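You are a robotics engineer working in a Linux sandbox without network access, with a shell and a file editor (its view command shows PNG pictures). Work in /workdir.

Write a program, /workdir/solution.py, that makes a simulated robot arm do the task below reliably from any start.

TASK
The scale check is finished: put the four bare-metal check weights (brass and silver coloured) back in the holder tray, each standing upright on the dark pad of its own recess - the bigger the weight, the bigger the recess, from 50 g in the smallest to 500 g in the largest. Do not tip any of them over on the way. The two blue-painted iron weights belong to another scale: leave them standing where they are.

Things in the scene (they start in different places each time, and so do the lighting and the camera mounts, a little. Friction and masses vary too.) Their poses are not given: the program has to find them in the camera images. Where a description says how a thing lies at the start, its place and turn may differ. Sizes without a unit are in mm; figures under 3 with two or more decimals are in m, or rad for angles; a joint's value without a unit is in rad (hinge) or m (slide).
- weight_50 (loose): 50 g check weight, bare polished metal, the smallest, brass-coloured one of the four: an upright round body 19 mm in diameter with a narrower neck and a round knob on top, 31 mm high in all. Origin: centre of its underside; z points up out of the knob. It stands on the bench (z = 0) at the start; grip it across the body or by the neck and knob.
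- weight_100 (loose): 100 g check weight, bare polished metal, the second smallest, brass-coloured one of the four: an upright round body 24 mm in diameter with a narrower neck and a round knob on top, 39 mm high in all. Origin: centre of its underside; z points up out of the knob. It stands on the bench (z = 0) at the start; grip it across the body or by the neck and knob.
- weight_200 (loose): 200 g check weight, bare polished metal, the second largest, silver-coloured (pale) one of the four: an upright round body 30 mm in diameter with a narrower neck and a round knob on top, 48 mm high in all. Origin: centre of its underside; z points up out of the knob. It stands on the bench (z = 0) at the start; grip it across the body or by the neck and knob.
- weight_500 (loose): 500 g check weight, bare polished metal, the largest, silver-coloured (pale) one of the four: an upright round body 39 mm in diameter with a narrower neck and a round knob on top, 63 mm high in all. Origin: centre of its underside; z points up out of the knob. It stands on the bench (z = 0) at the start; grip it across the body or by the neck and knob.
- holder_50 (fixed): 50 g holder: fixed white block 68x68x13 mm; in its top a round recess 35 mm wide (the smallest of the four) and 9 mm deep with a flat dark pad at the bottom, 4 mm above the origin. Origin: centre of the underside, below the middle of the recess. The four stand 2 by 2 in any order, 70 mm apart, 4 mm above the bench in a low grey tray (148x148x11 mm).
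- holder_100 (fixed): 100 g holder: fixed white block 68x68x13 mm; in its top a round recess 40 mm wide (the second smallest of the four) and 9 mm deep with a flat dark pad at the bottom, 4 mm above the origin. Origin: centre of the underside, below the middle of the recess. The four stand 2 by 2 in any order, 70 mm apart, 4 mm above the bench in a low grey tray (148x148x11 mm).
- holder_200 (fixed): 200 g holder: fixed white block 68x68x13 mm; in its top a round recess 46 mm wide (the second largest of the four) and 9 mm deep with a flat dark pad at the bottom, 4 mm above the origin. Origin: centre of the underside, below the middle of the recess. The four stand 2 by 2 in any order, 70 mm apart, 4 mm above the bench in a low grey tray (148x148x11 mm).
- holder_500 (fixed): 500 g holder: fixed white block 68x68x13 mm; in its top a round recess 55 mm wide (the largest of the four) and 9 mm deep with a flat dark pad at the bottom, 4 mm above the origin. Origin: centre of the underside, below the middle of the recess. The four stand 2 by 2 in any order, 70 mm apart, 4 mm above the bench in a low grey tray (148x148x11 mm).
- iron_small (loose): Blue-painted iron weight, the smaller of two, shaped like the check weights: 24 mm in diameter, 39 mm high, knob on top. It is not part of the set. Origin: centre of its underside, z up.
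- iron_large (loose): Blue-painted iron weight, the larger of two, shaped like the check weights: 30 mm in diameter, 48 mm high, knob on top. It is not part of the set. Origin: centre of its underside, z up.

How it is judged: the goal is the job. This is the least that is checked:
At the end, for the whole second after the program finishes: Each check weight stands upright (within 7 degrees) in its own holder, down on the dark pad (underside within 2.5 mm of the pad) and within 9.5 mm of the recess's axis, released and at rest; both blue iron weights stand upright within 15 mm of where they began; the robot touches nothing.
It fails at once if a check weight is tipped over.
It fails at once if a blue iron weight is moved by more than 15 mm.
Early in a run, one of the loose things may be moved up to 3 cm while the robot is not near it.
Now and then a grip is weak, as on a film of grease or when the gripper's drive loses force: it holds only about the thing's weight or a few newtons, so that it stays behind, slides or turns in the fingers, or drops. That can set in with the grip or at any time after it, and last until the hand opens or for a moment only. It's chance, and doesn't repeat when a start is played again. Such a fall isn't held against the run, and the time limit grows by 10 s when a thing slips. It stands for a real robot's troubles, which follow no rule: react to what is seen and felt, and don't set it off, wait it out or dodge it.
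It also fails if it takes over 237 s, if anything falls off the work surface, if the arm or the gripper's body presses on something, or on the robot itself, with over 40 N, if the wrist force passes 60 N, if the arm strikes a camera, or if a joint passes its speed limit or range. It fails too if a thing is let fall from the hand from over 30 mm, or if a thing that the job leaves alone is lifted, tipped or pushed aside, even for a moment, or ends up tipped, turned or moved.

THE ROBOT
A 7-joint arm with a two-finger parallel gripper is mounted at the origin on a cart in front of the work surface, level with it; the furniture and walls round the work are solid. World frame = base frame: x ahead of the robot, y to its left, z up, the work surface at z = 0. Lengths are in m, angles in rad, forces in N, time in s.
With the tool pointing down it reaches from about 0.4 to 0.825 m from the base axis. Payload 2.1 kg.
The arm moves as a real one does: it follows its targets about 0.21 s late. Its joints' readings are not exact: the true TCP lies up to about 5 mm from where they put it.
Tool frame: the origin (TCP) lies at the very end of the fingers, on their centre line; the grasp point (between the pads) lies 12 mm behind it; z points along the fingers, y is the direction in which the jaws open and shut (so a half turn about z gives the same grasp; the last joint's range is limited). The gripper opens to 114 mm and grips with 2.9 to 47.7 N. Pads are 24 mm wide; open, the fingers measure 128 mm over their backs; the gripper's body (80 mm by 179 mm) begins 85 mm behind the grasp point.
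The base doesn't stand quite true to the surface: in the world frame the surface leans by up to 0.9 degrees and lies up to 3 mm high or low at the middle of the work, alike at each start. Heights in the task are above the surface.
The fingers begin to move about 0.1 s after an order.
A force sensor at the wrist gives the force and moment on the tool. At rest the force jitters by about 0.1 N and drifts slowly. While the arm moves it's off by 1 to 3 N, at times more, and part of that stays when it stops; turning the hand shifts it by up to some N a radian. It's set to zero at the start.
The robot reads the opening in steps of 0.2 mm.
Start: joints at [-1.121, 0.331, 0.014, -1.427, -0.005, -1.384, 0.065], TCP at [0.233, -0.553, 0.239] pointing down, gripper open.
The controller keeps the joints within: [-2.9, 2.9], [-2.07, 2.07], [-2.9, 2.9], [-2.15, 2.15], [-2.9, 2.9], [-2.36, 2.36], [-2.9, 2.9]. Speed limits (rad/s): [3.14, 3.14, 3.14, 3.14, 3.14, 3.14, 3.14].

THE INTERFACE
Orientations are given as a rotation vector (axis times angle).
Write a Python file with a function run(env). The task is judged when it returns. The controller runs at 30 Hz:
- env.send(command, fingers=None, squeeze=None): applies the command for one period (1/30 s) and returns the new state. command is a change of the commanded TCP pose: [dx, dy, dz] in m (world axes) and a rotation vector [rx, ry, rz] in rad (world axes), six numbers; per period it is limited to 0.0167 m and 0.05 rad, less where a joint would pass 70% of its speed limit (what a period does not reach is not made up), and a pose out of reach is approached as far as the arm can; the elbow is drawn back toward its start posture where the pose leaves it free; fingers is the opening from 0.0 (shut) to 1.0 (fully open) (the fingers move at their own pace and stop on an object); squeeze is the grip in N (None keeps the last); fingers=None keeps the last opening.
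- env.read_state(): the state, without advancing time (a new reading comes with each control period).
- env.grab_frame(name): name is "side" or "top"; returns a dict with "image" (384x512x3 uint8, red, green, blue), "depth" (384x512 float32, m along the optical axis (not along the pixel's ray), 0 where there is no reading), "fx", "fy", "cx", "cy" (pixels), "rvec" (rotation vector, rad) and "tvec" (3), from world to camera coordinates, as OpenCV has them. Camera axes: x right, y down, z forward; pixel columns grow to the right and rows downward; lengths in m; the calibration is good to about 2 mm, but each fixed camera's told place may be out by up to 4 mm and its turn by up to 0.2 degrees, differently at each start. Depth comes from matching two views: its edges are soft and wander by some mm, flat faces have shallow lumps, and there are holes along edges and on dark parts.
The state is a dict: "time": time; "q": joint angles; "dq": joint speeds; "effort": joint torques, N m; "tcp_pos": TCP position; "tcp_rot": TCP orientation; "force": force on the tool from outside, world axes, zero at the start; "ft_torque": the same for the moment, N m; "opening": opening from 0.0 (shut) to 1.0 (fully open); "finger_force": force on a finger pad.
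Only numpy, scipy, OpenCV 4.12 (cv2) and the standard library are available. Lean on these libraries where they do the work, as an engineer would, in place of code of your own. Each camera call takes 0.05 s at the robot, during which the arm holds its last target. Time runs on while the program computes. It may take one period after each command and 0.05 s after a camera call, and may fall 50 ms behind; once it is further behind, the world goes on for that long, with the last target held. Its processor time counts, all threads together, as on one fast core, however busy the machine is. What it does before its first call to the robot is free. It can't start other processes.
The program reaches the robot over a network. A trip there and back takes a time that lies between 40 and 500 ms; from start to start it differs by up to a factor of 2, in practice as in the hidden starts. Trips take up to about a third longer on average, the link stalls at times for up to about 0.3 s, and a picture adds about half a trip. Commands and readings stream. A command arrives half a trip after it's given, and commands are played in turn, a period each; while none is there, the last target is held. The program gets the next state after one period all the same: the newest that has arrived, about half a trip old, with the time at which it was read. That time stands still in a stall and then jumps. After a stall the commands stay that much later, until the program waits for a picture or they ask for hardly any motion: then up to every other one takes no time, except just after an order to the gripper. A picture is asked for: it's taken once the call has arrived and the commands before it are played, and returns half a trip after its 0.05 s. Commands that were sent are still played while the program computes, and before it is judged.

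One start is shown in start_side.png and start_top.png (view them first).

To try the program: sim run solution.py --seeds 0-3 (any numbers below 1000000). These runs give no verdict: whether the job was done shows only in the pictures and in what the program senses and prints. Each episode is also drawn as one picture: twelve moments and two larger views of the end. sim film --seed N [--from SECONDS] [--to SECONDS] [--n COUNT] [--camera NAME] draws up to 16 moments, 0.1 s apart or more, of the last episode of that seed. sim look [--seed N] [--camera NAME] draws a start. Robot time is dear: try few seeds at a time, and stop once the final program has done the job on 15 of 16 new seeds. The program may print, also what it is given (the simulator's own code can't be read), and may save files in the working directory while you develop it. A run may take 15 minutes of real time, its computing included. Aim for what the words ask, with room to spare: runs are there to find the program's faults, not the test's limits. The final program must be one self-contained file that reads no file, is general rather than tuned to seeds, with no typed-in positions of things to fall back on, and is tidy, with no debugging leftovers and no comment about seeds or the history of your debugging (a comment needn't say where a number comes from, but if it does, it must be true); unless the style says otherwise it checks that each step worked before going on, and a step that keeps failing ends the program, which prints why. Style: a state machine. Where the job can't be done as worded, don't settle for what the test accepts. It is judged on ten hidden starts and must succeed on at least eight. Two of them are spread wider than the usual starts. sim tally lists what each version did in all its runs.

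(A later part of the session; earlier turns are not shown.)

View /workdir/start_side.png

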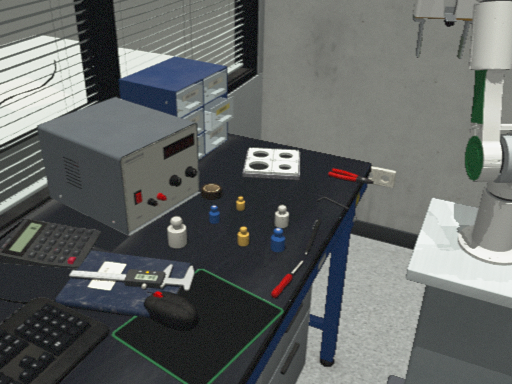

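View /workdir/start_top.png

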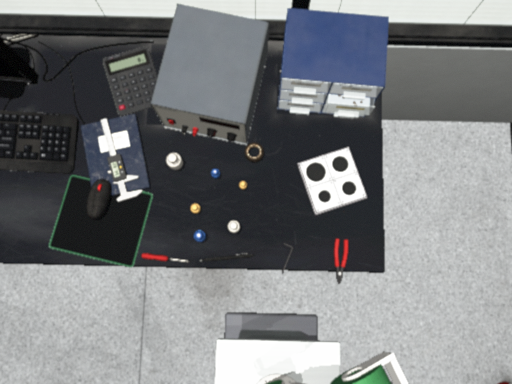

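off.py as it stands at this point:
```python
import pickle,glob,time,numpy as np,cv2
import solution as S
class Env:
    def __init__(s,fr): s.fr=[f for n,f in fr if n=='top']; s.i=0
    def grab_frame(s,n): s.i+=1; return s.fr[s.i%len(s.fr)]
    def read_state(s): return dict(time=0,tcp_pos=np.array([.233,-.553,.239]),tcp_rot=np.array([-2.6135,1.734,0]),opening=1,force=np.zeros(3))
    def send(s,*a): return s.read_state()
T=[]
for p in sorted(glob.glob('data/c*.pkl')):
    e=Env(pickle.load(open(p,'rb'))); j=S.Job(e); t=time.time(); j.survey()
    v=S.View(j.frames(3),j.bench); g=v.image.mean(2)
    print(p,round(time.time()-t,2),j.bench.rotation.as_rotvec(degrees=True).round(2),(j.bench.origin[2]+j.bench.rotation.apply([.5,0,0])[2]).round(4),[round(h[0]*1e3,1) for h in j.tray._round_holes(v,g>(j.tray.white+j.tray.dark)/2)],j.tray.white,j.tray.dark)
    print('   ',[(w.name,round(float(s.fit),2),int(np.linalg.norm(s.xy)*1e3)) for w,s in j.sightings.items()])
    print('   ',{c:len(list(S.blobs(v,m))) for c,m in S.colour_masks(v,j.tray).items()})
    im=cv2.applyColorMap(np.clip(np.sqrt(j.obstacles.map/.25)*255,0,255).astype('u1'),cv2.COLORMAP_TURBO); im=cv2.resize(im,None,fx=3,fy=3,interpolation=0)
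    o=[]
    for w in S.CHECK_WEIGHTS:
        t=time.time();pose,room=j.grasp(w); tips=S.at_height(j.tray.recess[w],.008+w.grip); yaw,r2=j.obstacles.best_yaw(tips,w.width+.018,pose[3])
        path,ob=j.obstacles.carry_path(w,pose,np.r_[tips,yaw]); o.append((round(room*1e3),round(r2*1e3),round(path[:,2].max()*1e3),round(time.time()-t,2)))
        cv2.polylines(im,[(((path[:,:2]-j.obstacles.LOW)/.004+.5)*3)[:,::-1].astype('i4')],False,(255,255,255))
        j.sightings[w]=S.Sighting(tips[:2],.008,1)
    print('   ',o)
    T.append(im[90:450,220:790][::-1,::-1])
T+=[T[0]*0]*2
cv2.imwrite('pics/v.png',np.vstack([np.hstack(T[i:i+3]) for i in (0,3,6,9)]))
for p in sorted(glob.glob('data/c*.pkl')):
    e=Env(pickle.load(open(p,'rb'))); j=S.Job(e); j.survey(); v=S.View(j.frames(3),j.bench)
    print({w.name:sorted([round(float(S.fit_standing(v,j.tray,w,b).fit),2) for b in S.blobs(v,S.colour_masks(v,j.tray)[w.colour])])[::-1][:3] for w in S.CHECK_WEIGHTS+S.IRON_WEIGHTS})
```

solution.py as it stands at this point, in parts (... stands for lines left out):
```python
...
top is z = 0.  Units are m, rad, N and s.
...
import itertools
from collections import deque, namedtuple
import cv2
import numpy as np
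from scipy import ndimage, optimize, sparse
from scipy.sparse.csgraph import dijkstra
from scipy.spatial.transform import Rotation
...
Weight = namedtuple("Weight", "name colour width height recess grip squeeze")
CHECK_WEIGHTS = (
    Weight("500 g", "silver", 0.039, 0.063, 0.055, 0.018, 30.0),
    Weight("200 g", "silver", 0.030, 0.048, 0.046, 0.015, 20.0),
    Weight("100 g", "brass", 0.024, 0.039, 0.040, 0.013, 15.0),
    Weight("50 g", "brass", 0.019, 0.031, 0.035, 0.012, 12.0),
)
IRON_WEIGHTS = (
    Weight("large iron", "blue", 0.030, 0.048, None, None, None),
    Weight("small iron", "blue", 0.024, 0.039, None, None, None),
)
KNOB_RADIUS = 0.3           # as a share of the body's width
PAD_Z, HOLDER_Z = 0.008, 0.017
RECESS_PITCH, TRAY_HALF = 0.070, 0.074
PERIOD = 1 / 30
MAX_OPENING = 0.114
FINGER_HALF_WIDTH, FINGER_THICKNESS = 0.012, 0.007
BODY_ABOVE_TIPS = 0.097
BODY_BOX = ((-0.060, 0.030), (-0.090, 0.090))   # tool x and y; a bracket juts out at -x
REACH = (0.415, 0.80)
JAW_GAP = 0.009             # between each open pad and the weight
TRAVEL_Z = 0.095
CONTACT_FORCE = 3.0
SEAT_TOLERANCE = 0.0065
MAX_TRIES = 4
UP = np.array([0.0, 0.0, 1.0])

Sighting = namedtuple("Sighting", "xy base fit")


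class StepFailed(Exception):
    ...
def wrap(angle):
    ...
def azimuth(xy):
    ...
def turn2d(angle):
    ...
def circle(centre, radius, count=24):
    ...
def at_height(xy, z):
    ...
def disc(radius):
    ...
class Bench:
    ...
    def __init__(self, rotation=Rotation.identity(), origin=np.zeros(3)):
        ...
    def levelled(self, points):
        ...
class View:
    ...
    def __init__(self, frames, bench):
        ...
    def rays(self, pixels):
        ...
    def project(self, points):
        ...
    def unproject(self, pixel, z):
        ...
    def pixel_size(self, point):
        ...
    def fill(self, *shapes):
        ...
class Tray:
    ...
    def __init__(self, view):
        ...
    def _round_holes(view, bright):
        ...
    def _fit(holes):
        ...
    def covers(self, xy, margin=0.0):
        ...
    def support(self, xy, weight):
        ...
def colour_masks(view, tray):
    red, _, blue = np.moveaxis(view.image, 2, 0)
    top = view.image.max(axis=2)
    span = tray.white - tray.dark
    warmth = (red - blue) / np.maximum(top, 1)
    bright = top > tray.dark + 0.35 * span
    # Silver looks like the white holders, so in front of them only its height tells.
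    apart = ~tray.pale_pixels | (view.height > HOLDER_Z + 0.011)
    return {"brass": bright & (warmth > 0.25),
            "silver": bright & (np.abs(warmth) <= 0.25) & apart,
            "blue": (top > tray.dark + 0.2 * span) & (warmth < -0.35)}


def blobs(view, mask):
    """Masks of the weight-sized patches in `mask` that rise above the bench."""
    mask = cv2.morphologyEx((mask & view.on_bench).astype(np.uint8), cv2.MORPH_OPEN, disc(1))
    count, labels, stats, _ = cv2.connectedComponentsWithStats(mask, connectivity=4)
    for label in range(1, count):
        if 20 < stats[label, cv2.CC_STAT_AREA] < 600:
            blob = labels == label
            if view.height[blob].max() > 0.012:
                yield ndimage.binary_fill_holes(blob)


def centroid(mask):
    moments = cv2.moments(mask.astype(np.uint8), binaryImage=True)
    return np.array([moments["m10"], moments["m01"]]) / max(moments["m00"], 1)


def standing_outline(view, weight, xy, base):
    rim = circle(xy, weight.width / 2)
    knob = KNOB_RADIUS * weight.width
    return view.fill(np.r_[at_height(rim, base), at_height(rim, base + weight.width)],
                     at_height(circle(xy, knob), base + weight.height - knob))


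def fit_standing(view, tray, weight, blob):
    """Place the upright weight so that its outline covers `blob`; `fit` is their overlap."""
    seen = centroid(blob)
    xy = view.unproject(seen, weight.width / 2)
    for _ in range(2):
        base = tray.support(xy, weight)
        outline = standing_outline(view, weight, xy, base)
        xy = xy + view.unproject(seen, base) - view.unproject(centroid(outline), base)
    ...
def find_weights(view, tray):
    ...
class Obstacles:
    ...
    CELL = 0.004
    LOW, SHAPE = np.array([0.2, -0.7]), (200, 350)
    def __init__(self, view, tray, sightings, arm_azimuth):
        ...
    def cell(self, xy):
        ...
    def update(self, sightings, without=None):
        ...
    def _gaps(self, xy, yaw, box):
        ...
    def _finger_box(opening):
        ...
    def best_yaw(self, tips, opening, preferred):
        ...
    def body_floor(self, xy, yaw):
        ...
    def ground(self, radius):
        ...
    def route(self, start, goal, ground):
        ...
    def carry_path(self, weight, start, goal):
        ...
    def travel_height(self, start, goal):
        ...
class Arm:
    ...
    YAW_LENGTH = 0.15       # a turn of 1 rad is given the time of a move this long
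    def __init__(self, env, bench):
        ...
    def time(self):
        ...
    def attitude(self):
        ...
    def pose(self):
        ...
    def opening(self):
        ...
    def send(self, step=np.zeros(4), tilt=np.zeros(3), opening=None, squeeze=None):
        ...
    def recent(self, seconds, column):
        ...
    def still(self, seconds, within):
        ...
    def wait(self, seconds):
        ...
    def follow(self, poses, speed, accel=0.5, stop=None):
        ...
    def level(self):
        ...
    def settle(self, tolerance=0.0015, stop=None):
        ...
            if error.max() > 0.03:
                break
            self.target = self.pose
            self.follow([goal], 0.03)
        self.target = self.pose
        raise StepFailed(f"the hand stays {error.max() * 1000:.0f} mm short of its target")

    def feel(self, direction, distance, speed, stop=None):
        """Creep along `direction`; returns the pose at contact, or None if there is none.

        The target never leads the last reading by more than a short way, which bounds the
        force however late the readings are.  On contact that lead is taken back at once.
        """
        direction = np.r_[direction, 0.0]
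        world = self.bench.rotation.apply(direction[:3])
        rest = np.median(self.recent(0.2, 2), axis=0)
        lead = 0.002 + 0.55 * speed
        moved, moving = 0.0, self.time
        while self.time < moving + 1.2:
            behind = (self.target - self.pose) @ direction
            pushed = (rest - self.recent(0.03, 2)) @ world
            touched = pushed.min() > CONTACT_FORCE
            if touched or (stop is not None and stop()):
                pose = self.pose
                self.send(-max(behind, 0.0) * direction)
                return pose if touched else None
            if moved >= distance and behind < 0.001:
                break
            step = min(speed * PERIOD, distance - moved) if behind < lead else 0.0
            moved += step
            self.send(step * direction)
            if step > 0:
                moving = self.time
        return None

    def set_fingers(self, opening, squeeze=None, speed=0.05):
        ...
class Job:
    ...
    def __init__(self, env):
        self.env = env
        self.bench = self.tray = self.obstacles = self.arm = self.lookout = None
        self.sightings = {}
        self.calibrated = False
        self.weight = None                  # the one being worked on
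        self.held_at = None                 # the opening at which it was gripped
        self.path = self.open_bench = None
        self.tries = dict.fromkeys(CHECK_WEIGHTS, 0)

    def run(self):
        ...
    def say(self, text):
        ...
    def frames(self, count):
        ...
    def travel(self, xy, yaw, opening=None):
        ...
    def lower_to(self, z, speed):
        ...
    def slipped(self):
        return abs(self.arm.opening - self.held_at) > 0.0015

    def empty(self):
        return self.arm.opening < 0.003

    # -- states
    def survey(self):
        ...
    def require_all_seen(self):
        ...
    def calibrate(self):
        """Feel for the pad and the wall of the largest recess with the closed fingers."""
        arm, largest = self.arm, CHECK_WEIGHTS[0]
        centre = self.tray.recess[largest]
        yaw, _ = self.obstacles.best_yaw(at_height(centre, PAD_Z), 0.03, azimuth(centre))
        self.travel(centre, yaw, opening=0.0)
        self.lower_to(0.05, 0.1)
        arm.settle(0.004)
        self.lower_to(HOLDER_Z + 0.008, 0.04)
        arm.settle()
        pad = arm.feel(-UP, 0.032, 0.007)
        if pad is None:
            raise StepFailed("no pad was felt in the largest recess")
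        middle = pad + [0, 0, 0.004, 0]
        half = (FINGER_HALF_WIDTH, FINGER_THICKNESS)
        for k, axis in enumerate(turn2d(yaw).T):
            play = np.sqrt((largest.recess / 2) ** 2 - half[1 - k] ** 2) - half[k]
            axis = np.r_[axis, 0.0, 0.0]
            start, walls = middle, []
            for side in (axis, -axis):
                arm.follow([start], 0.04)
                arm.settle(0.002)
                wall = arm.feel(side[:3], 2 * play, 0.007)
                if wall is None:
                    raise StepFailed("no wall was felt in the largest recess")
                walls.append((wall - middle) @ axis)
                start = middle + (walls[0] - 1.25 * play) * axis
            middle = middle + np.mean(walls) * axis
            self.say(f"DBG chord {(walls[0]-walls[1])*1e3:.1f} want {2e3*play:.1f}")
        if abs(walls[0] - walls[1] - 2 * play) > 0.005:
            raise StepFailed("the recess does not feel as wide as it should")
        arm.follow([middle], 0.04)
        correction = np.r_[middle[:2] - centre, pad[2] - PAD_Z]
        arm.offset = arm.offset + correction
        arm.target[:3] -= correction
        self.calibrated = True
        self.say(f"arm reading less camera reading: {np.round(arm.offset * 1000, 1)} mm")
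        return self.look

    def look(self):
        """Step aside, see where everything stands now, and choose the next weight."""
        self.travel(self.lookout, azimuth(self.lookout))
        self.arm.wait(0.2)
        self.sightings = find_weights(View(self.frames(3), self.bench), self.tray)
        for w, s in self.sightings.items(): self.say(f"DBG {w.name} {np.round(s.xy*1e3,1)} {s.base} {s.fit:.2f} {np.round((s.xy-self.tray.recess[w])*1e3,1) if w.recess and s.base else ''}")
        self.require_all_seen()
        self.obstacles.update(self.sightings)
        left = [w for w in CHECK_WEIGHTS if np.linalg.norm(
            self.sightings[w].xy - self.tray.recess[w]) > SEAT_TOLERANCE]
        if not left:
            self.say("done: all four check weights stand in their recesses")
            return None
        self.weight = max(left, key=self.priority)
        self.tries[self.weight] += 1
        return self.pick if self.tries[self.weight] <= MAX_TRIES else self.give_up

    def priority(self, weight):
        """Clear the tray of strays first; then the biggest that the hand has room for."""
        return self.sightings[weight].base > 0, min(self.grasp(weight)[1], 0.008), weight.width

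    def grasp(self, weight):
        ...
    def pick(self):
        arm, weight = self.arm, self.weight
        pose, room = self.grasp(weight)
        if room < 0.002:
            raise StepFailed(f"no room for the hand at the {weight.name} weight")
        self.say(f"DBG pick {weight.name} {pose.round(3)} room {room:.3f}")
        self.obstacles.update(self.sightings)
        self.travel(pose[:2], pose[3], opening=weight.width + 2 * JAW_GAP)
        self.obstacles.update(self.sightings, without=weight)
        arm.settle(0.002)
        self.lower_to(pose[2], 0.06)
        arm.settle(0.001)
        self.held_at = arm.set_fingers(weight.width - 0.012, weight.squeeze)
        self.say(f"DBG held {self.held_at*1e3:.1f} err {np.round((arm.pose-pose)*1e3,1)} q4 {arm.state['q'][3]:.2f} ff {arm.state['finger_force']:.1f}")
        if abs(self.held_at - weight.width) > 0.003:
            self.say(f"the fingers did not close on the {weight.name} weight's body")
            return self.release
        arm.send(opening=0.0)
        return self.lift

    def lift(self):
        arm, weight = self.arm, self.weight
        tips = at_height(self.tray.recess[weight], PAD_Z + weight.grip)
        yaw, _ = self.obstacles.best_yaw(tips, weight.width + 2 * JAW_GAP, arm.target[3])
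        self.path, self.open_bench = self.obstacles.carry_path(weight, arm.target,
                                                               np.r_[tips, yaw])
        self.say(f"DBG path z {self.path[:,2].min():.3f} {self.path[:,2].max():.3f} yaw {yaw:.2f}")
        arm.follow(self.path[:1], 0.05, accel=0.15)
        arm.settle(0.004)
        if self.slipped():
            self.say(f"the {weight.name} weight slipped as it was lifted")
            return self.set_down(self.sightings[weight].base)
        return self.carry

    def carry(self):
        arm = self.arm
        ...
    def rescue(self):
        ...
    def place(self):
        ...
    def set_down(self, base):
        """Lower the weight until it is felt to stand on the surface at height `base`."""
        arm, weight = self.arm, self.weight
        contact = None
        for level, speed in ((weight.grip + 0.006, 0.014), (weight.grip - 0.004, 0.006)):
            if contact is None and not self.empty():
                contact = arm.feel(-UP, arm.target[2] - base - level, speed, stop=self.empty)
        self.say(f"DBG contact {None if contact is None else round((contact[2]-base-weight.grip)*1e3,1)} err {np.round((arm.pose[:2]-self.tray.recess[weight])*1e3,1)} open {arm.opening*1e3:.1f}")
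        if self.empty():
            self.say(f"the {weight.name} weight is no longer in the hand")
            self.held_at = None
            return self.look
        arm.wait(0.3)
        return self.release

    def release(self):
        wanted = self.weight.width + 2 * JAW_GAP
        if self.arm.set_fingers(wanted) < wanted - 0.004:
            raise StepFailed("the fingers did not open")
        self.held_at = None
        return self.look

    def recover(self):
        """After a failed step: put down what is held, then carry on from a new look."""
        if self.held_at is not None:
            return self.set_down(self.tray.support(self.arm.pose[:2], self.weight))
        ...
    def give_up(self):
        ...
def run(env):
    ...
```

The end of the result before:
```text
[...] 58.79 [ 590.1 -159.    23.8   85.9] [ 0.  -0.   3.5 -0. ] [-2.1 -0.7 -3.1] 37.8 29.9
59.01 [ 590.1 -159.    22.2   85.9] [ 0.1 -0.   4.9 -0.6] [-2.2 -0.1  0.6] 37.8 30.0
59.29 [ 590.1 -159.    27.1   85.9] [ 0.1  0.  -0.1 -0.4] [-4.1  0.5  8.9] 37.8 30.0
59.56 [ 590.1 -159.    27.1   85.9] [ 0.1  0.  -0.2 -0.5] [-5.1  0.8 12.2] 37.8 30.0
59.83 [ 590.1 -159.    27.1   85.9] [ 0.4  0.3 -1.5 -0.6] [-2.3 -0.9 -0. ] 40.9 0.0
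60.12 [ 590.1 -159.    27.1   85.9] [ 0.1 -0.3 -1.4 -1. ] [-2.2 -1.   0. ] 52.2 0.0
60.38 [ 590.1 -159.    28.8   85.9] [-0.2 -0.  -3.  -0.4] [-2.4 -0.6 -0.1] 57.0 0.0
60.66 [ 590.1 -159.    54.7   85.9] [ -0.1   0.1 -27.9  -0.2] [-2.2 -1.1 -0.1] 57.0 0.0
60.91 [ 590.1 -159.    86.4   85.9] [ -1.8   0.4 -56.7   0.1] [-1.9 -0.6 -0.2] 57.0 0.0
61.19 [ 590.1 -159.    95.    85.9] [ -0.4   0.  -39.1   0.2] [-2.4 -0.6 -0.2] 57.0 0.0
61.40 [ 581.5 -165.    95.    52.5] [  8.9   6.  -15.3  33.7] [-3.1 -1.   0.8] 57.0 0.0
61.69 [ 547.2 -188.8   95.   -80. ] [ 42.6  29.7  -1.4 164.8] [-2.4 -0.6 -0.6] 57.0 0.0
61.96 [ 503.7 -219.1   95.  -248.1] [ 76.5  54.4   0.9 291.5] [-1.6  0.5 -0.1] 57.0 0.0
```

```bash
cd /workdir; cat > m.py <<'E'
exec(open('off.py').read().split('T=[]')[0])
R=[]
for p in sorted(glob.glob('data/c*.pkl')):
    e=Env(pickle.load(open(p,'rb'))); j=S.Job(e); j.survey(); v=S.View(j.frames(3),j.bench); M=S.colour_masks(v,j.tray); r=[]
    for w in (S.IRON_WEIGHTS[1],S.CHECK_WEIGHTS[3]):
        s=j.sightings[w]; u,vv=v.project(S.at_height(s.xy,.015)).astype(int); sl=np.s_[vv-10:vv+10,u-10:u+10]
        o=S.standing_outline(v,w,s.xy,0)
        r+=[v.image[sl][...,::-1].astype('u1'),(np.dstack([M[w.colour],o,M[w.colour]])[sl]*255).astype('u1')]
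    R.append(np.vstack(r))
cv2.imwrite('pics/v.png',cv2.resize(np.hstack(R),None,fx=8,fy=8,interpolation=0))
E
python3 m.py
```

View /workdir/pics/v.png

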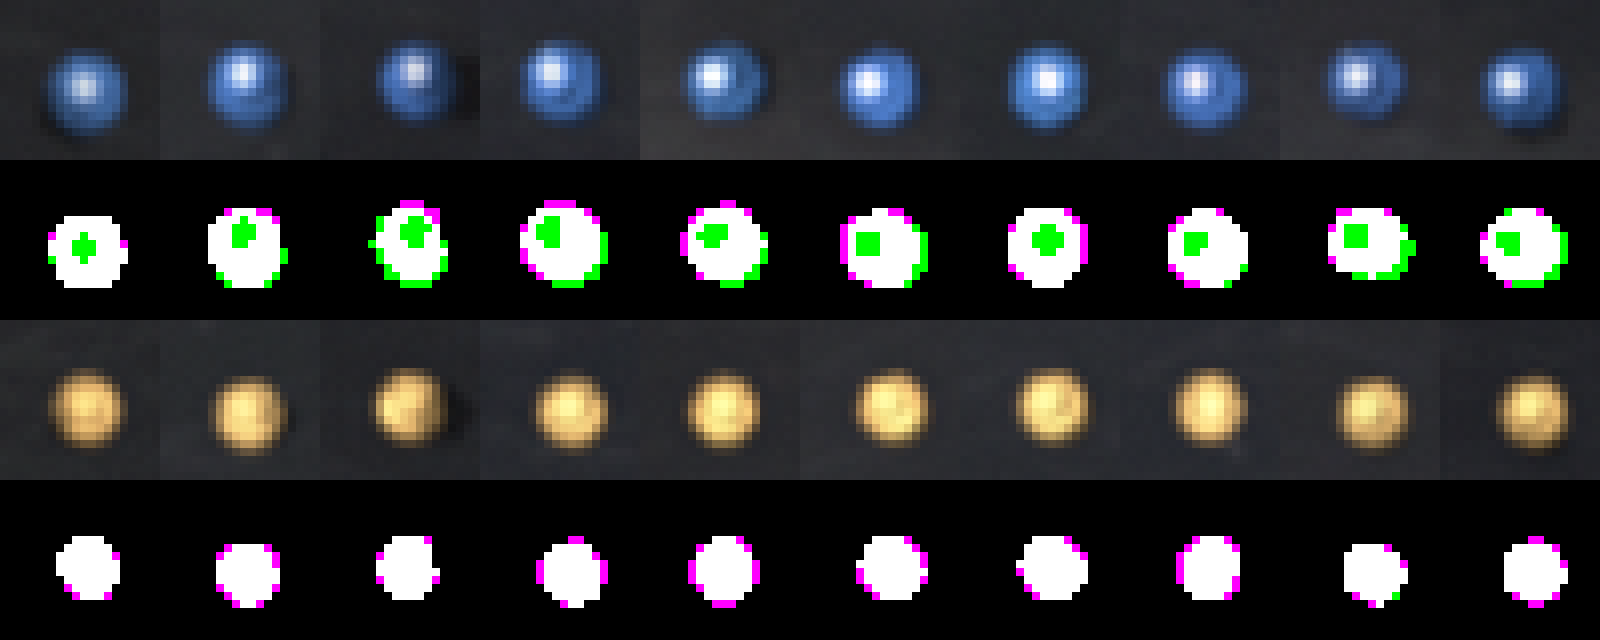

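```bash
cd /workdir; python3 - <<'E'
s=open('solution.py').read()
def rep(a,b):
    global s
    assert s.count(a)==1,a
    s=s.replace(a,b)
rep("0.2 * span","0.15 * span"); rep("0.35 * span","0.4 * span")
a=s.index("def blobs("); b=s.index("def centroid")
s=s[:a]+'''def blobs(view, mask):
    """Masks of the weight-sized patches in `mask` that rise above the bench.

    A patch with a waist may be two weights close together, so its parts are given too.
    """
    _, gaps, stats, _ = cv2.connectedComponentsWithStats((~mask).astype(np.uint8), connectivity=4)
    highlights = stats[gaps, cv2.CC_STAT_AREA] < 30
    mask = ((mask | highlights) & view.on_bench).astype(np.uint8)
    mask = cv2.morphologyEx(mask, cv2.MORPH_OPEN, disc(1))
    count, labels, stats, _ = cv2.connectedComponentsWithStats(mask, connectivity=4)
    for label in 1 + np.flatnonzero((stats[1:, cv2.CC_STAT_AREA] > 20)
                                    & (stats[1:, cv2.CC_STAT_AREA] < 600)):
        blob = labels == label
        if view.height[blob].max() < 0.012:
            continue
        yield blob
        inside = cv2.distanceTransform(blob.astype(np.uint8), cv2.DIST_L2, 5)
        cores, parts = ndimage.label(inside > 0.68 * inside.max(), np.ones((3, 3)))
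        if parts == 2:
            first, second = (cv2.distanceTransform((cores != k).astype(np.uint8), cv2.DIST_L2, 5)
                             for k in (1, 2))
            yield blob & (first <= second)
            yield blob & (first > second)


'''+s[b:]
rep('''    def feel(self, direction, distance, speed, stop=None):
        """Creep along `direction`; returns the pose at contact, or None if there is none.

''','''    def feel(self, direction, distance, force, quick=0.0, stop=None):
        """Creep along `direction`; returns the pose at contact, or None if there is none.

        The first `quick` of the distance, where no contact is expected, goes faster.
''')
rep('''        lead = 0.002 + 0.55 * speed
        moved, moving = 0.0, self.time
        while self.time < moving + 1.2:
''','''        moved, moving = 0.0, self.time
        while self.time < moving + 2.5:
            speed, lead = (0.015, 0.010) if moved < quick else (0.007, 0.0065)
''')
rep("pushed.min() > CONTACT_FORCE","pushed.min() > force")
rep("CONTACT_FORCE = 3.0\n","DOWN_FORCE, SIDE_FORCE = 3.0, 2.0       # a push this large counts as contact\n")
rep("arm.feel(-UP, 0.032, 0.007)","arm.feel(-UP, 0.032, DOWN_FORCE)")
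rep("2 * play, 0.007)","2 * play, SIDE_FORCE)")
rep('''        contact = None
        for level, speed in ((weight.grip + 0.006, 0.014), (weight.grip - 0.004, 0.006)):
            if contact is None and not self.empty():
                contact = arm.feel(-UP, arm.target[2] - base - level, speed, stop=self.empty)
''','''        gap = arm.target[2] - base - weight.grip
        contact = arm.feel(-UP, gap + 0.005, DOWN_FORCE, quick=gap - 0.002, stop=self.empty)
''')
rep('''        arm.wait(0.3)
        return self.release''','''        return self.release''')
rep('''        return abs(self.arm.opening - self.held_at) > 0.0015
''','''        return abs(self.arm.opening - self.held_at) > 0.0015

    def insecure(self):
        """The weight has moved in the fingers, or they have lost their force."""
        return self.slipped() or self.arm.state["finger_force"] < 0.5 * self.weight.squeeze
''')
rep("return abs(self.arm.opening - self.held_at) > 0.0015\n\n    def insecure(self):\n        \"\"\"The weight has moved in the fingers, or they have lost their force.\"\"\"\n        return self.slipped() or self.arm.state[\"finger_force\"] < 0.5 * self.weight.squeeze\n",
'''"""The weight has moved in the fingers, or they have lost their force."""
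        return (abs(self.arm.opening - self.held_at) > 0.0015
                or self.arm.state["finger_force"] < 0.5 * self.weight.squeeze)
''')
rep('''        """Clear the tray of strays first; then the biggest that the hand has room for."""
        return self.sightings[weight].base > 0, min(self.grasp(weight)[1], 0.008), weight.width
''','''        """Strays on the tray first; then, room allowing, the far recesses before the near."""
        loose = np.mean([s.xy for s in self.sightings.values() if s.base == 0], axis=0)
        return (self.sightings[weight].base > 0, min(self.grasp(weight)[1], 0.006),
                np.linalg.norm(self.tray.recess[weight] - loose))
''')
rep('''        arm.settle(0.001)
        self.held_at''','''        arm.settle(0.001)
        return self.grip

    def grip(self):
        """Close on the body; a grip without force is opened and made again."""
        arm, weight = self.arm, self.weight
        self.held_at''')
rep("err {np.round((arm.pose-pose)*1e3,1)} ","")
rep('''        arm.send(opening=0.0)
        return self.lift
''','''        if self.slipped():
            self.say(f"the grip on the {weight.name} weight is weak")
            self.open_hand()
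            return self.attempt(self.grip)
        arm.send(opening=0.0)
        return self.lift
''')
rep('''        self.tries[self.weight] += 1
        return self.pick if self.tries[self.weight] <= MAX_TRIES else self.give_up
''','''        return self.attempt(self.pick)

    def attempt(self, state):
        self.tries[self.weight] += 1
        return state if self.tries[self.weight] <= MAX_TRIES else self.give_up
''')
rep('''    def release(self):
        wanted''','''    def release(self):
        self.open_hand()
        return self.look

    def open_hand(self):
        wanted''')
rep('''        self.held_at = None
        return self.look

    def recover''','''        self.held_at = None

    def recover''')
rep("MAX_TRIES = 4","MAX_TRIES = 5")
open('solution.py','w').write(s)
E
python3 off.py | tail -10
sed -i 's/for w, s in self.sightings.items(): self.say(f"DBG.*$/self.say("DBG "+" | ".join(f"{w.name} {np.round((s.xy-(self.tray.recess[w] if w.recess and s.base else 0))*1e3).astype(int)} {s.fit:.2f}" for w,s in self.sightings.items()))/' solution.py
cat solution.py tail.py > dev.py; sim run dev.py --seeds 2-7
```

```text
{'500 g': [0.95, 0.55, 0.0], '200 g': [0.89, 0.58, 0.56], '100 g': [0.89, 0.67, 0.24], '50 g': [0.94, 0.63, 0.39], 'large iron': [0.94, 0.69], 'small iron': [0.89, 0.57]}
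{'500 g': [0.94, 0.61, 0.0], '200 g': [0.94, 0.61, 0.59], '100 g': [0.96, 0.68, 0.0], '50 g': [0.96, 0.63, 0.0], 'large iron': [0.9, 0.69], 'small iron': [0.88, 0.55]}
{'500 g': [0.87, 0.54, 0.0], '200 g': [0.86, 0.65, 0.58], '100 g': [0.99, 0.61, 0.0], '50 g': [0.94, 0.66, 0.0], 'large iron': [0.93, 0.61], 'small iron': [0.95, 0.65]}
{'500 g': [0.91, 0.64, 0.0], '200 g': [0.89, 0.6, 0.18], '100 g': [0.92, 0.71, 0.0], '50 g': [0.84, 0.61, 0.0], 'large iron': [0.86, 0.65], 'small iron': [0.89, 0.54]}
{'500 g': [0.94, 0.63, 0.0], '200 g': [0.92, 0.63, 0.55], '100 g': [0.89, 0.73, 0.25], '50 g': [0.85, 0.55, 0.39], 'large iron': [0.91, 0.67], 'small iron': [0.89, 0.57]}
{'500 g': [0.95, 0.63, 0.0], '200 g': [0.9, 0.6, 0.52], '100 g': [0.85, 0.73, 0.0], '50 g': [0.89, 0.57, 0.0], 'large iron': [0.93, 0.71], 'small iron': [0.91, 0.6]}
{'500 g': [0.93, 0.63, 0.0], '200 g': [0.9, 0.63, 0.6], '100 g': [0.87, 0.64, 0.24], '50 g': [0.89, 0.59, 0.39], 'large iron': [0.86, 0.74], 'small iron': [0.86, 0.58]}
{'500 g': [0.92, 0.63, 0.19], '200 g': [0.95, 0.58, 0.57], '100 g': [0.93, 0.72, 0.0], '50 g': [0.88, 0.61, 0.0], 'large iron': [0.86, 0.72], 'small iron': [0.89, 0.57]}
{'500 g': [0.93, 0.57, 0.0], '200 g': [0.87, 0.62, 0.59], '100 g': [0.84, 0.61, 0.0], '50 g': [0.88, 0.68, 0.0], 'large iron': [0.96, 0.62], 'small iron': [0.93, 0.6]}
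{'500 g': [0.88, 0.56, 0.0], '200 g': [0.91, 0.6, 0.46], '100 g': [0.85, 0.62, 0.0], '50 g': [0.92, 0.72, 0.0], 'large iron': [0.93, 0.64], 'small iron': [0.87, 0.6]}
seed 2: ran (133.65 s, 2.52 s of it while the program computed)
  peaks (forces smoothed over 0.04 s; joint_speed as a share of its limit): {'wrist_N': 16.04, 'joint_speed': 0.11}
  printed:
    [ 22.9 s] DBG chord 29.9 want 29.2
    [ 32.4 s] DBG chord 36.8 want 35.5
    [ 32.9 s] arm reading less camera reading: [-0.1 -0.5 -1.4] mm
    [ 37.2 s] DBG 100 g [478  11] 0.93 | 50 g [511 114] 0.96 | 500 g [430 280] 0.82 | 200 g [534 265] 0.69 | large iron [469 211] 0.89 | small iron [554 173] 0.89
    [ 37.5 s] DBG pick 100 g [ 0.478  0.011  0.013 -0.151] room 0.018
    [ 44.0 s] DBG held 22.7 q4 -2.00 ff 15.0
    [ 44.1 s] DBG path z 0.045 0.062 yaw -0.18
    [ 53.9 s] DBG contact 1.1 err [ 0. -0.] open 22.7
    [ 59.1 s] DBG 100 g [1 0] 0.83 | 50 g [511 114] 0.96 | 500 g [430 280] 0.81 | 200 g [534 264] 0.75 | large iron [469 211] 0.89 | small iron [554 173] 0.89
    [ 59.4 s] DBG pick 500 g [0.43  0.28  0.018 0.14 ] room 0.018
    [ 66.9 s] DBG held 38.1 q4 -1.92 ff 30.0
    [ 67.0 s] DBG path z 0.069 0.086 yaw 0.10
    [ 79.5 s] DBG contact 1.3 err [-0. -0.] open 38.1
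    [ 84.7 s] DBG 100 g [1 0] 0.83 | 50 g [511 114] 0.96 | 500 g [-2  0] 0.85 | 200 g [534 264] 0.75 | large iron [469 211] 0.89 | small iron [554 173] 0.89
    [ 84.9 s] DBG pick 200 g [0.534 0.264 0.015 0.111] room 0.018
    [ 92.9 s] DBG held 29.3 q4 -1.70 ff 20.0
    [ 93.0 s] DBG path z 0.054 0.071 yaw 0.10
    [105.6 s] DBG contact 0.9 err [-0.1 -0. ] open 29.3
    [111.1 s] DBG 100 g [1 0] 0.83 | 50 g [511 114] 0.96 | 500 g [-2  0] 0.85 | 200 g [-1  0] 0.80 | large iron [469 211] 0.89 | small iron [554 173] 0.89
    [111.2 s] DBG pick 50 g [0.511 0.114 0.012 0.046] room 0.018
    [118.5 s] DBG held 17.8 q4 -1.89 ff 12.0
    [118.6 s] DBG path z 0.037 0.054 yaw 0.04
    [126.7 s] DBG contact 0.6 err [-0.  0.] open 17.8
    [132.0 s] DBG 100 g [1 0] 0.83 | 50 g [-1 -1] 0.83 | 500 g [-1  0] 0.86 | 200 g [-1 -1] 0.86 | large iron [469 211] 0.89 | small iron [554 173] 0.93
    [132.0 s] done: all four check weights stand in their recesses
    log 28025
seed 3: ran (148.77 s, 2.96 s of it while the program computed)
  peaks (forces smoothed over 0.04 s; joint_speed as a share of its limit): {'wrist_N': 21.69, 'joint_speed': 0.16}
  printed:
    [ 21.0 s] DBG chord 27.1 want 29.2
    [ 31.2 s] DBG chord 37.0 want 35.5
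    [ 31.8 s] arm reading less camera reading: [2.7 5.  2.1] mm
    [ 36.1 s] DBG 100 g [542 258] 0.85 | 50 g [457  15] 0.95 | 500 g [437 227] 0.91 | 200 g [523  90] 0.97 | large iron [601 175] 0.90 | small iron [480 277] 0.90
    [ 36.5 s] DBG pick 50 g [ 0.457  0.015  0.012 -0.141] room 0.018
    [ 43.1 s] DBG held 18.2 q4 -2.05 ff 12.0
    [ 43.3 s] DBG path z 0.037 0.054 yaw -0.15
    [ 51.9 s] DBG contact 0.4 err [ 0. -0.] open 18.2
    [ 57.3 s] DBG 100 g [542 258] 0.85 | 50 g [ 1 -1] 0.88 | 500 g [437 227] 0.91 | 200 g [523  90] 0.97 | large iron [601 175] 0.90 | small iron [480 277] 0.90
    [ 57.6 s] DBG pick 100 g [0.542 0.258 0.013 0.008] room 0.018
    [ 65.9 s] DBG held 22.7 q4 -1.68 ff 15.0
    [ 66.0 s] DBG path z 0.045 0.062 yaw -0.03
    [ 78.5 s] DBG contact -1.3 err [0. 0.] open 22.7
    [ 83.6 s] DBG 100 g [-1 -1] 0.78 | 50 g [ 1 -1] 0.88 | 500 g [437 227] 0.92 | 200 g [523  90] 0.97 | large iron [601 175] 0.90 | small iron [480 277] 0.90
    [ 83.8 s] DBG pick 200 g [ 0.523  0.09   0.015 -0.003] room 0.018
    [ 90.8 s] DBG held 29.1 q4 -1.87 ff 20.0
    [ 90.8 s] DBG path z 0.054 0.071 yaw 0.04
    [100.7 s] DBG contact -0.1 err [ 0.1 -0. ] open 29.1
    [106.2 s] DBG 100 g [-1 -1] 0.78 | 50 g [ 1 -1] 0.88 | 500 g [437 227] 0.91 | 200 g [ 1 -1] 0.85 | large iron [601 175] 0.90 | small iron [480 277] 0.90
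    [106.5 s] DBG pick 500 g [0.437 0.227 0.018 0.13 ] room 0.018
    [114.1 s] DBG held 38.1 q4 -1.96 ff 30.0
    [114.2 s] DBG path z 0.069 0.086 yaw 0.09
    [116.3 s] the 500 g weight slipped as it was lifted
    [116.3 s] DBG contact None err [-92.1 367.9] open 0.5
    [116.3 s] the 500 g weight is no longer in the hand
    [121.9 s] DBG 100 g [-1 -1] 0.78 | 50 g [ 1 -1] 0.88 | 500 g [437 228] 0.92 | 200 g [0 0] 0.81 | large iron [601 175] 0.90 | small iron [480 277] 0.90
    [122.0 s] DBG pick 500 g [0.437 0.228 0.018 0.132] room 0.018
    [129.2 s] DBG held 38.1 q4 -1.95 ff 30.0
    [129.4 s] DBG path z 0.069 0.086 yaw 0.09
    [141.9 s] DBG contact -0.6 err [ 0.1 -0. ] open 38.1
    [147.2 s] DBG 100 g [-1 -1] 0.78 | 50 g [ 1 -1] 0.88 | 500 g [ 1 -2] 0.90 | 200 g [1 0] 0.81 | large iron [601 175] 0.90 | small iron [480 277] 0.90
    [147.2 s] done: all four check weights stand in their recesses
    log 54655
seed 4: ran (129.98 s, 2.6 s of it while the program computed)
  peaks (forces smoothed over 0.04 s; joint_speed as a share of its limit): {'wrist_N': 17.38, 'joint_speed': 0.18}
  printed:
    [ 21.5 s] DBG chord 28.7 want 29.2
    [ 31.1 s] DBG chord 37.1 want 35.5
    [ 31.6 s] arm reading less camera reading: [7.5 1.2 5.9] mm
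    [ 35.9 s] DBG 100 g [407 234] 0.94 | 50 g [531 318] 0.83 | 500 g [562 143] 0.90 | 200 g [468 211] 0.90 | large iron [446 114] 0.92 | small iron [497  56] 0.97
    [ 36.3 s] DBG pick 200 g [0.468 0.211 0.015 0.074] room 0.018
    [ 43.3 s] DBG held 29.3 q4 -1.90 ff 20.0
    [ 43.5 s] DBG path z 0.054 0.071 yaw 0.07
    [ 54.0 s] DBG contact 1.8 err [-0.1 -0. ] open 29.3
    [ 58.8 s] DBG 100 g [407 234] 0.94 | 50 g [531 318] 0.83 | 500 g [562 143] 0.90 | 200 g [-2 -1] 0.81 | large iron [446 114] 0.92 | small iron [497  56] 0.97
    [ 59.1 s] DBG pick 100 g [0.407 0.234 0.013 0.173] room 0.018
    [ 66.6 s] DBG held 22.6 q4 -2.00 ff 15.0
    [ 66.8 s] DBG path z 0.045 0.062 yaw 0.18
    [ 78.4 s] DBG contact None err [ 0.3 -0.2] open 22.9
    [ 83.0 s] DBG 100 g [-2 -1] 0.85 | 50 g [531 318] 0.83 | 500 g [562 143] 0.90 | 200 g [-2 -1] 0.80 | large iron [446 114] 0.92 | small iron [497  56] 0.97
    [ 83.2 s] DBG pick 500 g [0.562 0.143 0.018 0.074] room 0.018
    [ 89.8 s] DBG held 38.3 q4 -1.72 ff 30.0
    [ 89.9 s] DBG path z 0.069 0.086 yaw 0.10
    [100.0 s] DBG contact 0.6 err [ 0.1 -0. ] open 38.3
    [104.8 s] DBG 100 g [-2 -1] 0.85 | 50 g [531 318] 0.83 | 500 g [ 1 -3] 0.87 | 200 g [-2 -1] 0.78 | large iron [445 114] 0.90 | small iron [497  56] 0.97
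    [105.0 s] DBG pick 50 g [0.531 0.318 0.012 0.541] room 0.018
    [113.8 s] DBG held 18.0 q4 -1.62 ff 12.0
    [113.9 s] DBG path z 0.037 0.054 yaw 0.57
    [123.1 s] DBG contact 0.3 err [-0.  0.] open 18.0
    [128.4 s] DBG 100 g [-2 -1] 0.85 | 50 g [ 0 -1] 0.92 | 500 g [ 1 -3] 0.88 | 200 g [-2 -1] 0.80 | large iron [445 114] 0.93 | small iron [497  56] 0.97
    [128.4 s] done: all four check weights stand in their recesses
    log 44573
seed 5: ran (133.49 s, 2.7 s of it while the program computed)
  peaks (forces smoothed over 0.04 s; joint_speed as a share of its limit): {'wrist_N': 16.22, 'joint_speed': 0.3}
  printed:
    [ 21.4 s] DBG chord 29.1 want 29.2
    [ 31.5 s] DBG chord 36.4 want 35.5
    [ 32.0 s] arm reading less camera reading: [3.5 2.4 7.1] mm
    [ 36.4 s] DBG 100 g [496 173] 0.88 | 50 g [572 301] 0.88 | 500 g [477  16] 0.96 | 200 g [507 131] 0.91 | large iron [534 203] 0.87 | small iron [445 314] 0.87
    [ 36.9 s] DBG pick 500 g [ 0.477  0.016  0.018 -0.578] room 0.018
    [ 43.4 s] DBG held 38.0 q4 -1.99 ff 30.0
    [ 43.5 s] DBG path z 0.069 0.086 yaw -0.54
    [ 53.9 s] DBG contact 0.3 err [ 0.1 -0.1] open 38.0
    [ 59.2 s] DBG 100 g [496 173] 0.88 | 50 g [572 301] 0.88 | 500 g [ 2 -1] 0.80 | 200 g [507 131] 0.92 | large iron [534 203] 0.88 | small iron [445 314] 0.87
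    [ 59.5 s] DBG pick 200 g [ 0.507  0.131  0.015 -1.056] room 0.018
    [ 66.5 s] DBG held 29.1 q4 -1.88 ff 20.0
    [ 66.6 s] DBG path z 0.054 0.093 yaw -1.08
    [ 78.4 s] DBG contact -0.9 err [0. 0.] open 29.1
    [ 83.4 s] DBG 100 g [496 173] 0.88 | 50 g [572 301] 0.88 | 500 g [ 2 -2] 0.84 | 200 g [588 449] 0.55 | large iron [534 203] 0.87 | small iron [445 314] 0.87
    [ 83.7 s] DBG pick 50 g [0.572 0.301 0.012 0.135] room 0.018
    [ 93.0 s] DBG held 18.0 q4 -1.55 ff 12.0
    [ 93.1 s] DBG path z 0.037 0.054 yaw 0.10
    [104.4 s] DBG contact -0.9 err [-0.  0.] open 18.0
    [110.0 s] DBG 100 g [496 173] 0.88 | 50 g [-2 -1] 0.83 | 500 g [ 1 -1] 0.81 | 200 g [588 449] 0.57 | large iron [534 203] 0.87 | small iron [445 313] 0.90
    [110.2 s] DBG pick 100 g [0.496 0.173 0.013 0.335] room 0.018
    [117.5 s] DBG held 22.7 q4 -1.88 ff 15.0
    [117.6 s] DBG path z 0.045 0.062 yaw 0.37
    [126.4 s] DBG contact -0.4 err [0. 0.] open 22.7
    [131.9 s] DBG 100 g [-1 -1] 0.85 | 50 g [-2 -1] 0.83 | 500 g [ 2 -1] 0.82 | 200 g [3 3] 0.57 | large iron [534 203] 0.88 | small iron [445 314] 0.87
    [131.9 s] done: all four check weights stand in their recesses
    log 42866
seed 6: ran (131.97 s, 2.57 s of it while the program computed)
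  peaks (forces smoothed over 0.04 s; joint_speed as a share of its limit): {'wrist_N': 16.79, 'joint_speed': 0.12}
  printed:
    [ 21.3 s] DBG chord 28.9 want 29.2
    [ 30.8 s] DBG chord 36.4 want 35.5
    [ 31.4 s] arm reading less camera reading: [0.8 3.  2.8] mm
    [ 35.4 s] DBG 100 g [612 270] 0.78 | 50 g [453 287] 0.76 | 500 g [507 235] 0.85 | 200 g [569 118] 0.83 | large iron [428  98] 0.94 | small iron [421 276] 0.75
    [ 35.7 s] DBG pick 200 g [0.569 0.118 0.015 0.03 ] room 0.018
    [ 42.4 s] DBG held 29.0 q4 -1.74 ff 20.0
    [ 42.4 s] DBG path z 0.054 0.071 yaw 0.03
    [ 55.0 s] DBG contact -0.6 err [ 0. -0.] open 29.0
    [ 60.0 s] DBG 100 g [612 270] 0.78 | 50 g [453 287] 0.76 | 500 g [507 235] 0.85 | 200 g [0 0] 0.80 | large iron [428  97] 0.93 | small iron [421 276] 0.75
    [ 60.3 s] DBG pick 500 g [0.507 0.235 0.018 0.173] room 0.018
    [ 67.1 s] DBG held 38.1 q4 -1.80 ff 30.0
    [ 67.2 s] DBG path z 0.069 0.086 yaw 0.20
    [ 79.3 s] DBG contact -0.5 err [ 0.2 -0. ] open 38.1
    [ 84.0 s] DBG 100 g [612 270] 0.78 | 50 g [453 287] 0.76 | 500 g [ 0 -1] 0.88 | 200 g [0 0] 0.80 | large iron [428  97] 0.93 | small iron [421 276] 0.75
    [ 84.3 s] DBG pick 100 g [0.612 0.27  0.013 0.067] room 0.018
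    [ 91.6 s] DBG held 22.7 q4 -1.49 ff 15.0
    [ 91.7 s] DBG path z 0.045 0.062 yaw 0.06
    [101.8 s] DBG contact -1.4 err [0. 0.] open 22.7
    [107.1 s] DBG 100 g [ 0 -1] 0.78 | 50 g [453 287] 0.76 | 500 g [ 0 -1] 0.88 | 200 g [0 0] 0.80 | large iron [428  98] 0.93 | small iron [421 276] 0.75
    [107.2 s] DBG pick 50 g [0.453 0.287 0.012 0.302] room 0.010
    [115.0 s] DBG held 18.0 q4 -1.86 ff 12.0
    [115.1 s] DBG path z 0.037 0.076 yaw 0.34
    [125.3 s] DBG contact -0.6 err [-0.  0.] open 18.2
    [130.4 s] DBG 100 g [-1 -1] 0.80 | 50 g [ 0 -1] 0.89 | 500 g [-1 -1] 0.84 | 200 g [0 0] 0.80 | large iron [428  98] 0.93 | small iron [421 276] 0.75
    [130.4 s] done: all four check weights stand in their recesses
    log 61944
seed 7: ran (127.03 s, 2.6 s of it while the program computed)
  peaks (forces smoothed over 0.04 s; joint_speed as a share of its limit): {'wrist_N': 17.45, 'joint_speed': 0.11}
  printed:
    [ 19.9 s] DBG chord 29.3 want 29.2
    [ 29.1 s] DBG chord 36.8 want 35.5
    [ 29.6 s] arm reading less camera reading: [0.2 1.6 4.7] mm
    [ 33.6 s] DBG 100 g [556 250] 0.88 | 50 g [515 196] 0.89 | 500 g [486 274] 0.89 | 200 g [458 136] 0.97 | large iron [526  60] 0.90 | small iron [550 305] 0.90
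    [ 34.0 s] DBG pick 100 g [0.556 0.25  0.013 0.073] room 0.018
    [ 41.3 s] DBG held 22.7 q4 -1.67 ff 15.0
    [ 41.5 s] DBG path z 0.045 0.062 yaw 0.10
    [ 54.3 s] DBG contact -0.4 err [-0.  0.] open 22.7
    [ 59.1 s] DBG 100 g [ 1 -1] 0.80 | 50 g [516 197] 0.93 | 500 g [486 274] 0.89 | 200 g [458 136] 0.97 | large iron [526  60] 0.91 | small iron [550 306] 0.93
    [ 59.4 s] DBG pick 50 g [0.516 0.197 0.012 0.103] room 0.018
    [ 66.5 s] DBG held 17.8 q4 -1.83 ff 12.0
    [ 66.7 s] DBG path z 0.037 0.054 yaw 0.10
    [ 75.6 s] DBG contact 0.0 err [-0.  0.] open 17.8
    [ 80.1 s] DBG 100 g [ 1 -1] 0.78 | 50 g [ 0 -1] 0.85 | 500 g [486 274] 0.89 | 200 g [458 136] 1.00 | large iron [526  60] 0.90 | small iron [550 305] 0.90
    [ 80.3 s] DBG pick 200 g [0.458 0.136 0.015 0.115] room 0.018
    [ 86.6 s] DBG held 29.3 q4 -2.01 ff 20.0
    [ 86.7 s] DBG path z 0.054 0.071 yaw 0.12
    [ 96.6 s] DBG contact -0.3 err [ 0. -0.] open 29.3
    [101.5 s] DBG 100 g [ 1 -1] 0.80 | 50 g [ 0 -1] 0.85 | 500 g [486 274] 0.89 | 200 g [ 1 -1] 0.82 | large iron [526  60] 0.91 | small iron [550 306] 0.93
    [101.6 s] DBG pick 500 g [0.486 0.274 0.018 0.165] room 0.018
    [108.7 s] DBG held 38.0 q4 -1.81 ff 30.0
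    [108.8 s] DBG path z 0.069 0.086 yaw 0.14
    [120.6 s] DBG contact -0.2 err [-0. -0.] open 38.0
    [125.5 s] DBG 100 g [ 1 -1] 0.80 | 50 g [ 0 -1] 0.85 | 500 g [ 0 -1] 0.81 | 200 g [ 2 -2] 0.83 | large iron [526  60] 0.91 | small iron [550 305] 0.90
    [125.5 s] done: all four check weights stand in their recesses
    log 29158
seed 2 drawn, picture: /workdir/pics/film_19_2.png
seed 3 drawn, picture: /workdir/pics/film_19_3.png
seed 4 drawn, picture: /workdir/pics/film_19_4.png
seed 5 drawn, picture: /workdir/pics/film_19_5.png
seed 6 drawn, picture: /workdir/pics/film_19_6.png
seed 7 drawn, picture: /workdir/pics/film_19_7.png
6 run
```

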